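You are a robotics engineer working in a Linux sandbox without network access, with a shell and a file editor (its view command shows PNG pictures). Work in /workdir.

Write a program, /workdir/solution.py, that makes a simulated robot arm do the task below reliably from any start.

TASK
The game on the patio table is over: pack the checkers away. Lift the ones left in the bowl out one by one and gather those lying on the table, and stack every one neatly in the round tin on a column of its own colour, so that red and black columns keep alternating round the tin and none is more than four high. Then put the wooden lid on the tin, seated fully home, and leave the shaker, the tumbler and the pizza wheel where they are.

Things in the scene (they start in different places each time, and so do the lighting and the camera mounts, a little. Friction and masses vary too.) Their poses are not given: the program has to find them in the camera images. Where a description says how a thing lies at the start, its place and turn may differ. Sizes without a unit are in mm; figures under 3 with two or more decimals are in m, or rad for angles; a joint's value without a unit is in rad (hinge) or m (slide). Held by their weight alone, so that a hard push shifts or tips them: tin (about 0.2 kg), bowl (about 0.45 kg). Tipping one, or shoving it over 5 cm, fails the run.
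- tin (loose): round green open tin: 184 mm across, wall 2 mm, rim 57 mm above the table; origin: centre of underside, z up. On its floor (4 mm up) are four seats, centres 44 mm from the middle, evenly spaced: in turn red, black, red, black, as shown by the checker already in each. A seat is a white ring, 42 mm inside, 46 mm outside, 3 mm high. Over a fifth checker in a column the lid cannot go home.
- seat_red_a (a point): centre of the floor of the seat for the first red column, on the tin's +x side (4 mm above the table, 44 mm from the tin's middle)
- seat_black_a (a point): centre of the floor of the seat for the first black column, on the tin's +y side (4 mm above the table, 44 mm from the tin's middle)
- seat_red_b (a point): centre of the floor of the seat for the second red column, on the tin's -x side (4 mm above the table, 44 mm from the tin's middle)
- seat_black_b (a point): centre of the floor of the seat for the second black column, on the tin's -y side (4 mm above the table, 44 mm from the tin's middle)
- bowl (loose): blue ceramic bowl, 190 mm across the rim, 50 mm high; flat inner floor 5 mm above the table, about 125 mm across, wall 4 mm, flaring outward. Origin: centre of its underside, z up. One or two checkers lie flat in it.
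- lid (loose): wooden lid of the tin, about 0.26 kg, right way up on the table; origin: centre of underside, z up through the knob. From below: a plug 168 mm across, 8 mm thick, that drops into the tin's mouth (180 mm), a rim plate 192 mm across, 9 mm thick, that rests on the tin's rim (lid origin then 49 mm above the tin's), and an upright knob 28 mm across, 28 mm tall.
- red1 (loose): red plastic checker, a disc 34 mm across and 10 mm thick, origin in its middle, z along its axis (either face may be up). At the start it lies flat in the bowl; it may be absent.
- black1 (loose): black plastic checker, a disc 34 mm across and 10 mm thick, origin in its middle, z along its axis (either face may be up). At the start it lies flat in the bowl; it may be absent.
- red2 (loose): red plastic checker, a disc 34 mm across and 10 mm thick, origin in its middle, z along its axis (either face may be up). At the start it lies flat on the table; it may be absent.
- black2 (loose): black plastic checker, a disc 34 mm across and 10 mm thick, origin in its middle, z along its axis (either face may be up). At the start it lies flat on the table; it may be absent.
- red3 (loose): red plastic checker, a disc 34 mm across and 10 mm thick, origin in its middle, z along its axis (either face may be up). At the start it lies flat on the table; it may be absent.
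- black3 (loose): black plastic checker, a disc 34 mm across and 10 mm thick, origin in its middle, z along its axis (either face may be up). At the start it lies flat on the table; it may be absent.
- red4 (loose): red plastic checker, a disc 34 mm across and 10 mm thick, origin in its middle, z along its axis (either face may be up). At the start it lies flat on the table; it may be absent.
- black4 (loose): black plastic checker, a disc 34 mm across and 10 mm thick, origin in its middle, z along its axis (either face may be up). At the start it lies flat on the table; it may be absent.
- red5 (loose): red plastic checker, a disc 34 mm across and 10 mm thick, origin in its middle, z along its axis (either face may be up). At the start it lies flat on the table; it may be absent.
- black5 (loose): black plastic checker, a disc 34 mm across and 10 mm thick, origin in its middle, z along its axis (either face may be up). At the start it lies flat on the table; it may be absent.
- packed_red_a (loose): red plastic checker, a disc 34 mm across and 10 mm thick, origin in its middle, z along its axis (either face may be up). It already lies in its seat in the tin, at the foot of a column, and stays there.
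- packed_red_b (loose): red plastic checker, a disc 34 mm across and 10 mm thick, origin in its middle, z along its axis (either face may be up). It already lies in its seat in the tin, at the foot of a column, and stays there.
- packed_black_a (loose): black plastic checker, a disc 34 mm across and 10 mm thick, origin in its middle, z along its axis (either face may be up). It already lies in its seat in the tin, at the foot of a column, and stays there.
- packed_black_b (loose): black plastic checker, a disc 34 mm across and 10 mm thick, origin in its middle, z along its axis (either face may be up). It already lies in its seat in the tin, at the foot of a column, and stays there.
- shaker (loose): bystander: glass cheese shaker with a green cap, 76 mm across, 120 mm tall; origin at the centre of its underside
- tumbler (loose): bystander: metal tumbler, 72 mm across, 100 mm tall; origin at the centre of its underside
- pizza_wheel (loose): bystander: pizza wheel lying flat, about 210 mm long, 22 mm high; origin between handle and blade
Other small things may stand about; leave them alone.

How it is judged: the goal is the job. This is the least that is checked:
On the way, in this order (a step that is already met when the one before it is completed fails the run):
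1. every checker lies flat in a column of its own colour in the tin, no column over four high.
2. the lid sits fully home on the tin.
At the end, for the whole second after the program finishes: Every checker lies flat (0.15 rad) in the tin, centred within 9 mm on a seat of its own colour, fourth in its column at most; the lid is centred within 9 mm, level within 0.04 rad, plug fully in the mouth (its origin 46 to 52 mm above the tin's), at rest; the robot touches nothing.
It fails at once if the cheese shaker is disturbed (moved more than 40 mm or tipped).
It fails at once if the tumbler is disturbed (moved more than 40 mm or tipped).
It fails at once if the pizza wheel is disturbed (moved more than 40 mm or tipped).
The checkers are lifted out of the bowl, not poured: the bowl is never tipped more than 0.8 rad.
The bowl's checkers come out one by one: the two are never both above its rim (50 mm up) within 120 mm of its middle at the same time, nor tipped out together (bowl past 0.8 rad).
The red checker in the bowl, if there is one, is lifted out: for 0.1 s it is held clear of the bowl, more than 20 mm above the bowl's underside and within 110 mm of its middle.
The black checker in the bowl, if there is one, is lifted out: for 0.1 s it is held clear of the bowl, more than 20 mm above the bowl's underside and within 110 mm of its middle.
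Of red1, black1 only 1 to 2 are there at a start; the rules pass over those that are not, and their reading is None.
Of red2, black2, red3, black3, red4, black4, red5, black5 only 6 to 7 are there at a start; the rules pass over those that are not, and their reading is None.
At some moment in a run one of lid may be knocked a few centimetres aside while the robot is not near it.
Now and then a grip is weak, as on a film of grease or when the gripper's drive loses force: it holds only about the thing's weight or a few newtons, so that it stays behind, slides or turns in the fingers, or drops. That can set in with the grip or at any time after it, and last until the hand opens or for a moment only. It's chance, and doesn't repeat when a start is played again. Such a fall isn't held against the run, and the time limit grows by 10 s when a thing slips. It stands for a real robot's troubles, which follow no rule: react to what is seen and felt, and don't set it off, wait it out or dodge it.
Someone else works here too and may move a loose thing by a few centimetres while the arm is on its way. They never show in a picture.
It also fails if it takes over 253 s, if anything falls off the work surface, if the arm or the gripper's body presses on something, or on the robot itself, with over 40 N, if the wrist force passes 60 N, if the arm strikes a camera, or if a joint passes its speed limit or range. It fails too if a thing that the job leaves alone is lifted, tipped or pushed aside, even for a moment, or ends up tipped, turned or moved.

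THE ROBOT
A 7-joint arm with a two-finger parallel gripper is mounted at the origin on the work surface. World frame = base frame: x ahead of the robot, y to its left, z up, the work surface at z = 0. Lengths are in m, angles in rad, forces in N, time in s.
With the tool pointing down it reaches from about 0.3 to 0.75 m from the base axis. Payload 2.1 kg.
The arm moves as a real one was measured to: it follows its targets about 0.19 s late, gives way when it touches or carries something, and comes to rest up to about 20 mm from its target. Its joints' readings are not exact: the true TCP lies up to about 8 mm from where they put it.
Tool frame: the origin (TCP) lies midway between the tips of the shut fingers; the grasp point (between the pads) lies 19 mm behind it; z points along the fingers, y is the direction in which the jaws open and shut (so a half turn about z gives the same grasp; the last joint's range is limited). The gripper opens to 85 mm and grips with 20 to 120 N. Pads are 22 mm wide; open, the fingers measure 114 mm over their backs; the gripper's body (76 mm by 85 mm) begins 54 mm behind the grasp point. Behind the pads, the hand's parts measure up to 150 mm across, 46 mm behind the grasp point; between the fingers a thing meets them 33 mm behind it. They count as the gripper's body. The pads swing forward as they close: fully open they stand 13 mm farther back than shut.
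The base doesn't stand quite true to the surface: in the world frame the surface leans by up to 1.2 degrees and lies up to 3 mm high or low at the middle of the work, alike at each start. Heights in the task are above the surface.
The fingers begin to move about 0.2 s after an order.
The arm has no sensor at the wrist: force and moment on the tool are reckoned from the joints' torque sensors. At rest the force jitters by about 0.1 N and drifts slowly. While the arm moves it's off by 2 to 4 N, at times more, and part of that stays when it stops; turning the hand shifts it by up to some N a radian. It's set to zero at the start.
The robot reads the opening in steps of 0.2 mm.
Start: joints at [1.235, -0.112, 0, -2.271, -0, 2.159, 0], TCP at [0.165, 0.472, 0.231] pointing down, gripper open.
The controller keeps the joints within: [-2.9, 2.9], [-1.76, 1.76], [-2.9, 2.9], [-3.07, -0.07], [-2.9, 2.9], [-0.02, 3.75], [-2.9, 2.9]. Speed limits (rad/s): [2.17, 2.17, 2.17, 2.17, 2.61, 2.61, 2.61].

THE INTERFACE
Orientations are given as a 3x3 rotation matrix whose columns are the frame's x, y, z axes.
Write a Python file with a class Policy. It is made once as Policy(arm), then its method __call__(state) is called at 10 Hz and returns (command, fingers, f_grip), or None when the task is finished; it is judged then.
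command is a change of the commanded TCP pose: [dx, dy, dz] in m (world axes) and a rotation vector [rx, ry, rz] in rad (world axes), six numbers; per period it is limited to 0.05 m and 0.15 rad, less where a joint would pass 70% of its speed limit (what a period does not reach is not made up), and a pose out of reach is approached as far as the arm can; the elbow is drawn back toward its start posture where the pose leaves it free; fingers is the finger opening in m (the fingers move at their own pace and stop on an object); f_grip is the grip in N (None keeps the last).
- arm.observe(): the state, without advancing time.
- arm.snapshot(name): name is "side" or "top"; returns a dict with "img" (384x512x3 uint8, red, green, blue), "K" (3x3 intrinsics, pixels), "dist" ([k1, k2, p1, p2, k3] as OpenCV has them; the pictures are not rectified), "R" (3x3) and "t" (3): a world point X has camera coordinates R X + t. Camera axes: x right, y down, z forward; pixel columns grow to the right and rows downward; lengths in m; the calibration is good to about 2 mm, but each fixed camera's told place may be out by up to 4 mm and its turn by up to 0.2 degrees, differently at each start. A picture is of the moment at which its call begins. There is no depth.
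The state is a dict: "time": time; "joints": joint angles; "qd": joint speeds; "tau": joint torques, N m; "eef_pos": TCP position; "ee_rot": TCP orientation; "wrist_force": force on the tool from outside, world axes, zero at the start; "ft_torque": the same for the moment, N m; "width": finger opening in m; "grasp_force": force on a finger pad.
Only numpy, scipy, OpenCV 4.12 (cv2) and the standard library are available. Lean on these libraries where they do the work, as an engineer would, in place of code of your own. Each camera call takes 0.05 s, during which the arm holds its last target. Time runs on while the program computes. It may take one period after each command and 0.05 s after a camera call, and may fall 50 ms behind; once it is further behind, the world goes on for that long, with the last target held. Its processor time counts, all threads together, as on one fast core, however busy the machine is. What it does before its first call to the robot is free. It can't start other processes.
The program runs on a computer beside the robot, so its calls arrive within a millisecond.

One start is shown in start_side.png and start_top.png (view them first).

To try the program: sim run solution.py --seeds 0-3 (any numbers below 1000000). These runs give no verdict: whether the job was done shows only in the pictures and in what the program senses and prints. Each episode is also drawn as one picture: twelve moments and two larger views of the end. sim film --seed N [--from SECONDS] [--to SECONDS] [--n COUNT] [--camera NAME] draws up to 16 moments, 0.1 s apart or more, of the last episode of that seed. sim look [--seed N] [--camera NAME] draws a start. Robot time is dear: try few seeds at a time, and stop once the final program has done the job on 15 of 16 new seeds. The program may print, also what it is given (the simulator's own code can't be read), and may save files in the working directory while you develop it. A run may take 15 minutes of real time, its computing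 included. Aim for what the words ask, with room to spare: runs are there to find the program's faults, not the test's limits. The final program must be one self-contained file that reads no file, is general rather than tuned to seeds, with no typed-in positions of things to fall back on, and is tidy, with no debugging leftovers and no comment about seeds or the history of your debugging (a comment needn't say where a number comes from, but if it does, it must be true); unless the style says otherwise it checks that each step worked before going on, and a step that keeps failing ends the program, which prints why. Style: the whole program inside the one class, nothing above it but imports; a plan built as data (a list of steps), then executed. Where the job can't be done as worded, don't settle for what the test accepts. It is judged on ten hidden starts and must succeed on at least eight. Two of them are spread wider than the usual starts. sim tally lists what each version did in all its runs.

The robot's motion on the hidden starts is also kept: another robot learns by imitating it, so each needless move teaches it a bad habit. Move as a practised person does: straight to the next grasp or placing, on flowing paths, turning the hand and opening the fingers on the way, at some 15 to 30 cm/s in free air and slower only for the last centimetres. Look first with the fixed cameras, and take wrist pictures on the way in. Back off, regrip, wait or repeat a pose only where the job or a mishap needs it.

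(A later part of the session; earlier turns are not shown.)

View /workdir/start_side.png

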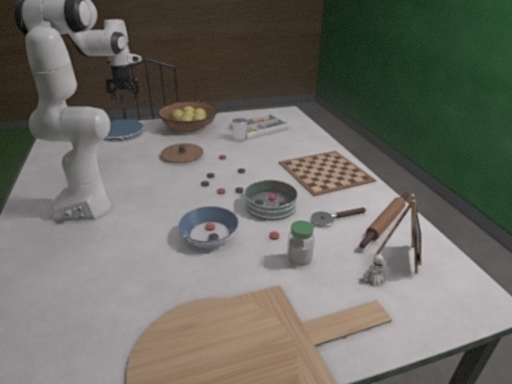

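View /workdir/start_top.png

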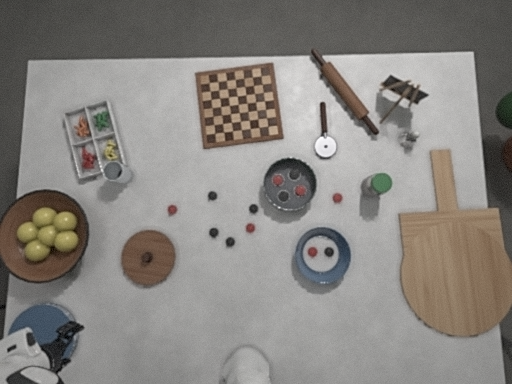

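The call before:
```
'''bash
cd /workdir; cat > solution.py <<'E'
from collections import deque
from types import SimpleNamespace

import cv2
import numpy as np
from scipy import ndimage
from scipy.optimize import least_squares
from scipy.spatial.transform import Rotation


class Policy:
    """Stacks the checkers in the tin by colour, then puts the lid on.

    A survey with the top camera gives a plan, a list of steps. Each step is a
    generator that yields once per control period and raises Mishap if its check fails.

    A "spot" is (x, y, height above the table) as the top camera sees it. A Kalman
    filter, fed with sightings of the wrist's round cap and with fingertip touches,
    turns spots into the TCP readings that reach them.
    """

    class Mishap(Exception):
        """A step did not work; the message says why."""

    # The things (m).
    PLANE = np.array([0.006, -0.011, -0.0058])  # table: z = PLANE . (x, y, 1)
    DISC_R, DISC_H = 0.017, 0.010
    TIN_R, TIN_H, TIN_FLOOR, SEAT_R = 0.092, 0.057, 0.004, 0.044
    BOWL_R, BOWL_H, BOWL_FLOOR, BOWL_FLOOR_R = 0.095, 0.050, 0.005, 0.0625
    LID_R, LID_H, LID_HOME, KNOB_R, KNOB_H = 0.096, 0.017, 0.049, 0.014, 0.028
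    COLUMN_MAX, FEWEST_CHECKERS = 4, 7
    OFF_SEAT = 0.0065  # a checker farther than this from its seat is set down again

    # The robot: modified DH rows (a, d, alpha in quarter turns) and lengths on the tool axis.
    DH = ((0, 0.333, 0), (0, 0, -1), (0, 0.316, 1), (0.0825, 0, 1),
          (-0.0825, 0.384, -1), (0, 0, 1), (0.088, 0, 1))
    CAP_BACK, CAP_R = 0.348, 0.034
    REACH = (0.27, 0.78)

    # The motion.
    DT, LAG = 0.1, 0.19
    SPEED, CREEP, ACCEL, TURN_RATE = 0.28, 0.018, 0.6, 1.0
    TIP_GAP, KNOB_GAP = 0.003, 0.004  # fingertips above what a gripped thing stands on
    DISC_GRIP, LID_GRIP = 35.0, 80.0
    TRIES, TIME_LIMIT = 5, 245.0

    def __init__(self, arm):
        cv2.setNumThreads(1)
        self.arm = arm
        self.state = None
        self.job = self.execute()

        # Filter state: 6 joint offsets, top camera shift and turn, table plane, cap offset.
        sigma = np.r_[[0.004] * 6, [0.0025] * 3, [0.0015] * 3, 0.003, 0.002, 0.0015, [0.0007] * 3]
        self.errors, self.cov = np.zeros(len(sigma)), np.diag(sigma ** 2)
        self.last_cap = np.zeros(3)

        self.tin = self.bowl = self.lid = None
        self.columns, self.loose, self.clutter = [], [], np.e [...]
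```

View /workdir/dev/v.png

```text
0 13 ['rt', 'rt', 'rt', 'rb', 'rt', 'bt', 'bt', 'bt', 'bb'] 0.102 0.03
1 12 ['rt', 'rt', 'rt', 'bt', 'bb', 'bt', 'bt', 'bt'] 0.092 0.029
2 13 ['rt', 'rt', 'rb', 'rt', 'rt', 'bt', 'bt', 'bt', 'bb'] 0.091 0.028
3 12 ['rt', 'rb', 'rt', 'rt', 'rt', 'bt', 'bt', 'bt'] 0.089 0.028
4 12 ['rt', 'rt', 'rt', 'bt', 'bt', 'bt', 'bt', 'bb'] 0.087 0.028
5 11 ['rb', 'rt', 'rt', 'rt', 'bt', 'bt', 'bt'] 0.103 0.032
6 13 ['rt', 'rb', 'rt', 'rt', 'rt', 'bt', 'bb', 'bt', 'bt'] 0.104 0.032
7 13 ['rt', 'rb', 'rt', 'rt', 'rt', 'bb', 'bt', 'bt', 'bt'] 0.105 0.034
8 13 ['rb', 'rt', 'rt', 'rt', 'rt', 'bt', 'bt', 'bt', 'bb'] 0.088 0.028
9 13 ['rt', 'rt', 'rb', 'rt', 'rt', 'bt', 'bt', 'bt', 'bb'] 0.09 0.026
10 12 ['rt', 'rt', 'rb', 'bt', 'bt', 'bt', 'bt', 'bb'] 0.085 0.028
11 12 ['rt', 'rt', 'rt', 'bt', 'bt', 'bt', 'bb', 'bt'] 0.088 0.03
12 13 ['rb', 'rt', 'rt', 'rt', 'bb', 'bt', 'bt', 'bt', 'bt'] 0.099 0.032
13 12 ['rt', 'rt', 'rt', 'rt', 'rb', 'bt', 'bt', 'bt'] 0.095 0.03
14 13 ['rb', 'rt', 'rt', 'rt', 'bt', 'bb', 'bt', 'bt', 'bt'] 0.095 0.028
15 11 ['rt', 'rt', 'rt', 'rt', 'bt', 'bt', 'bb'] 0.086 0.03
16 11 ['rt', 'rt', 'bb', 'bt', 'bt', 'bt', 'bt'] 0.096 0.028
17 12 ['rb', 'rt', 'rt', 'bb', 'bt', 'bt', 'bt', 'bt'] 0.097 0.031
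18 12 ['rt', 'rt', 'rt', 'rt', 'bt', 'bt', 'bb', 'bt'] 0.096 0.027
19 12 ['rb', 'rt', 'rt', 'rt', 'bb', 'bt', 'bt', 'bt'] 0.097 0.029
20 12 ['rt', 'rt', 'rt', 'bt', 'bt', 'bt', 'bt', 'bb'] 0.087 0.027
21 13 ['rb', 'rt', 'rt', 'rt', 'bb', 'bt', 'bt', 'bt', 'bt'] 0.095 0.028
22 12 ['rb', 'rt', 'rt', 'rt', 'rt', 'bt', 'bb', 'bt'] 0.088 0.027
23 11 ['rt', 'rt', 'rt', 'bb', 'bt', 'bt', 'bt'] 0.085 0.027
```

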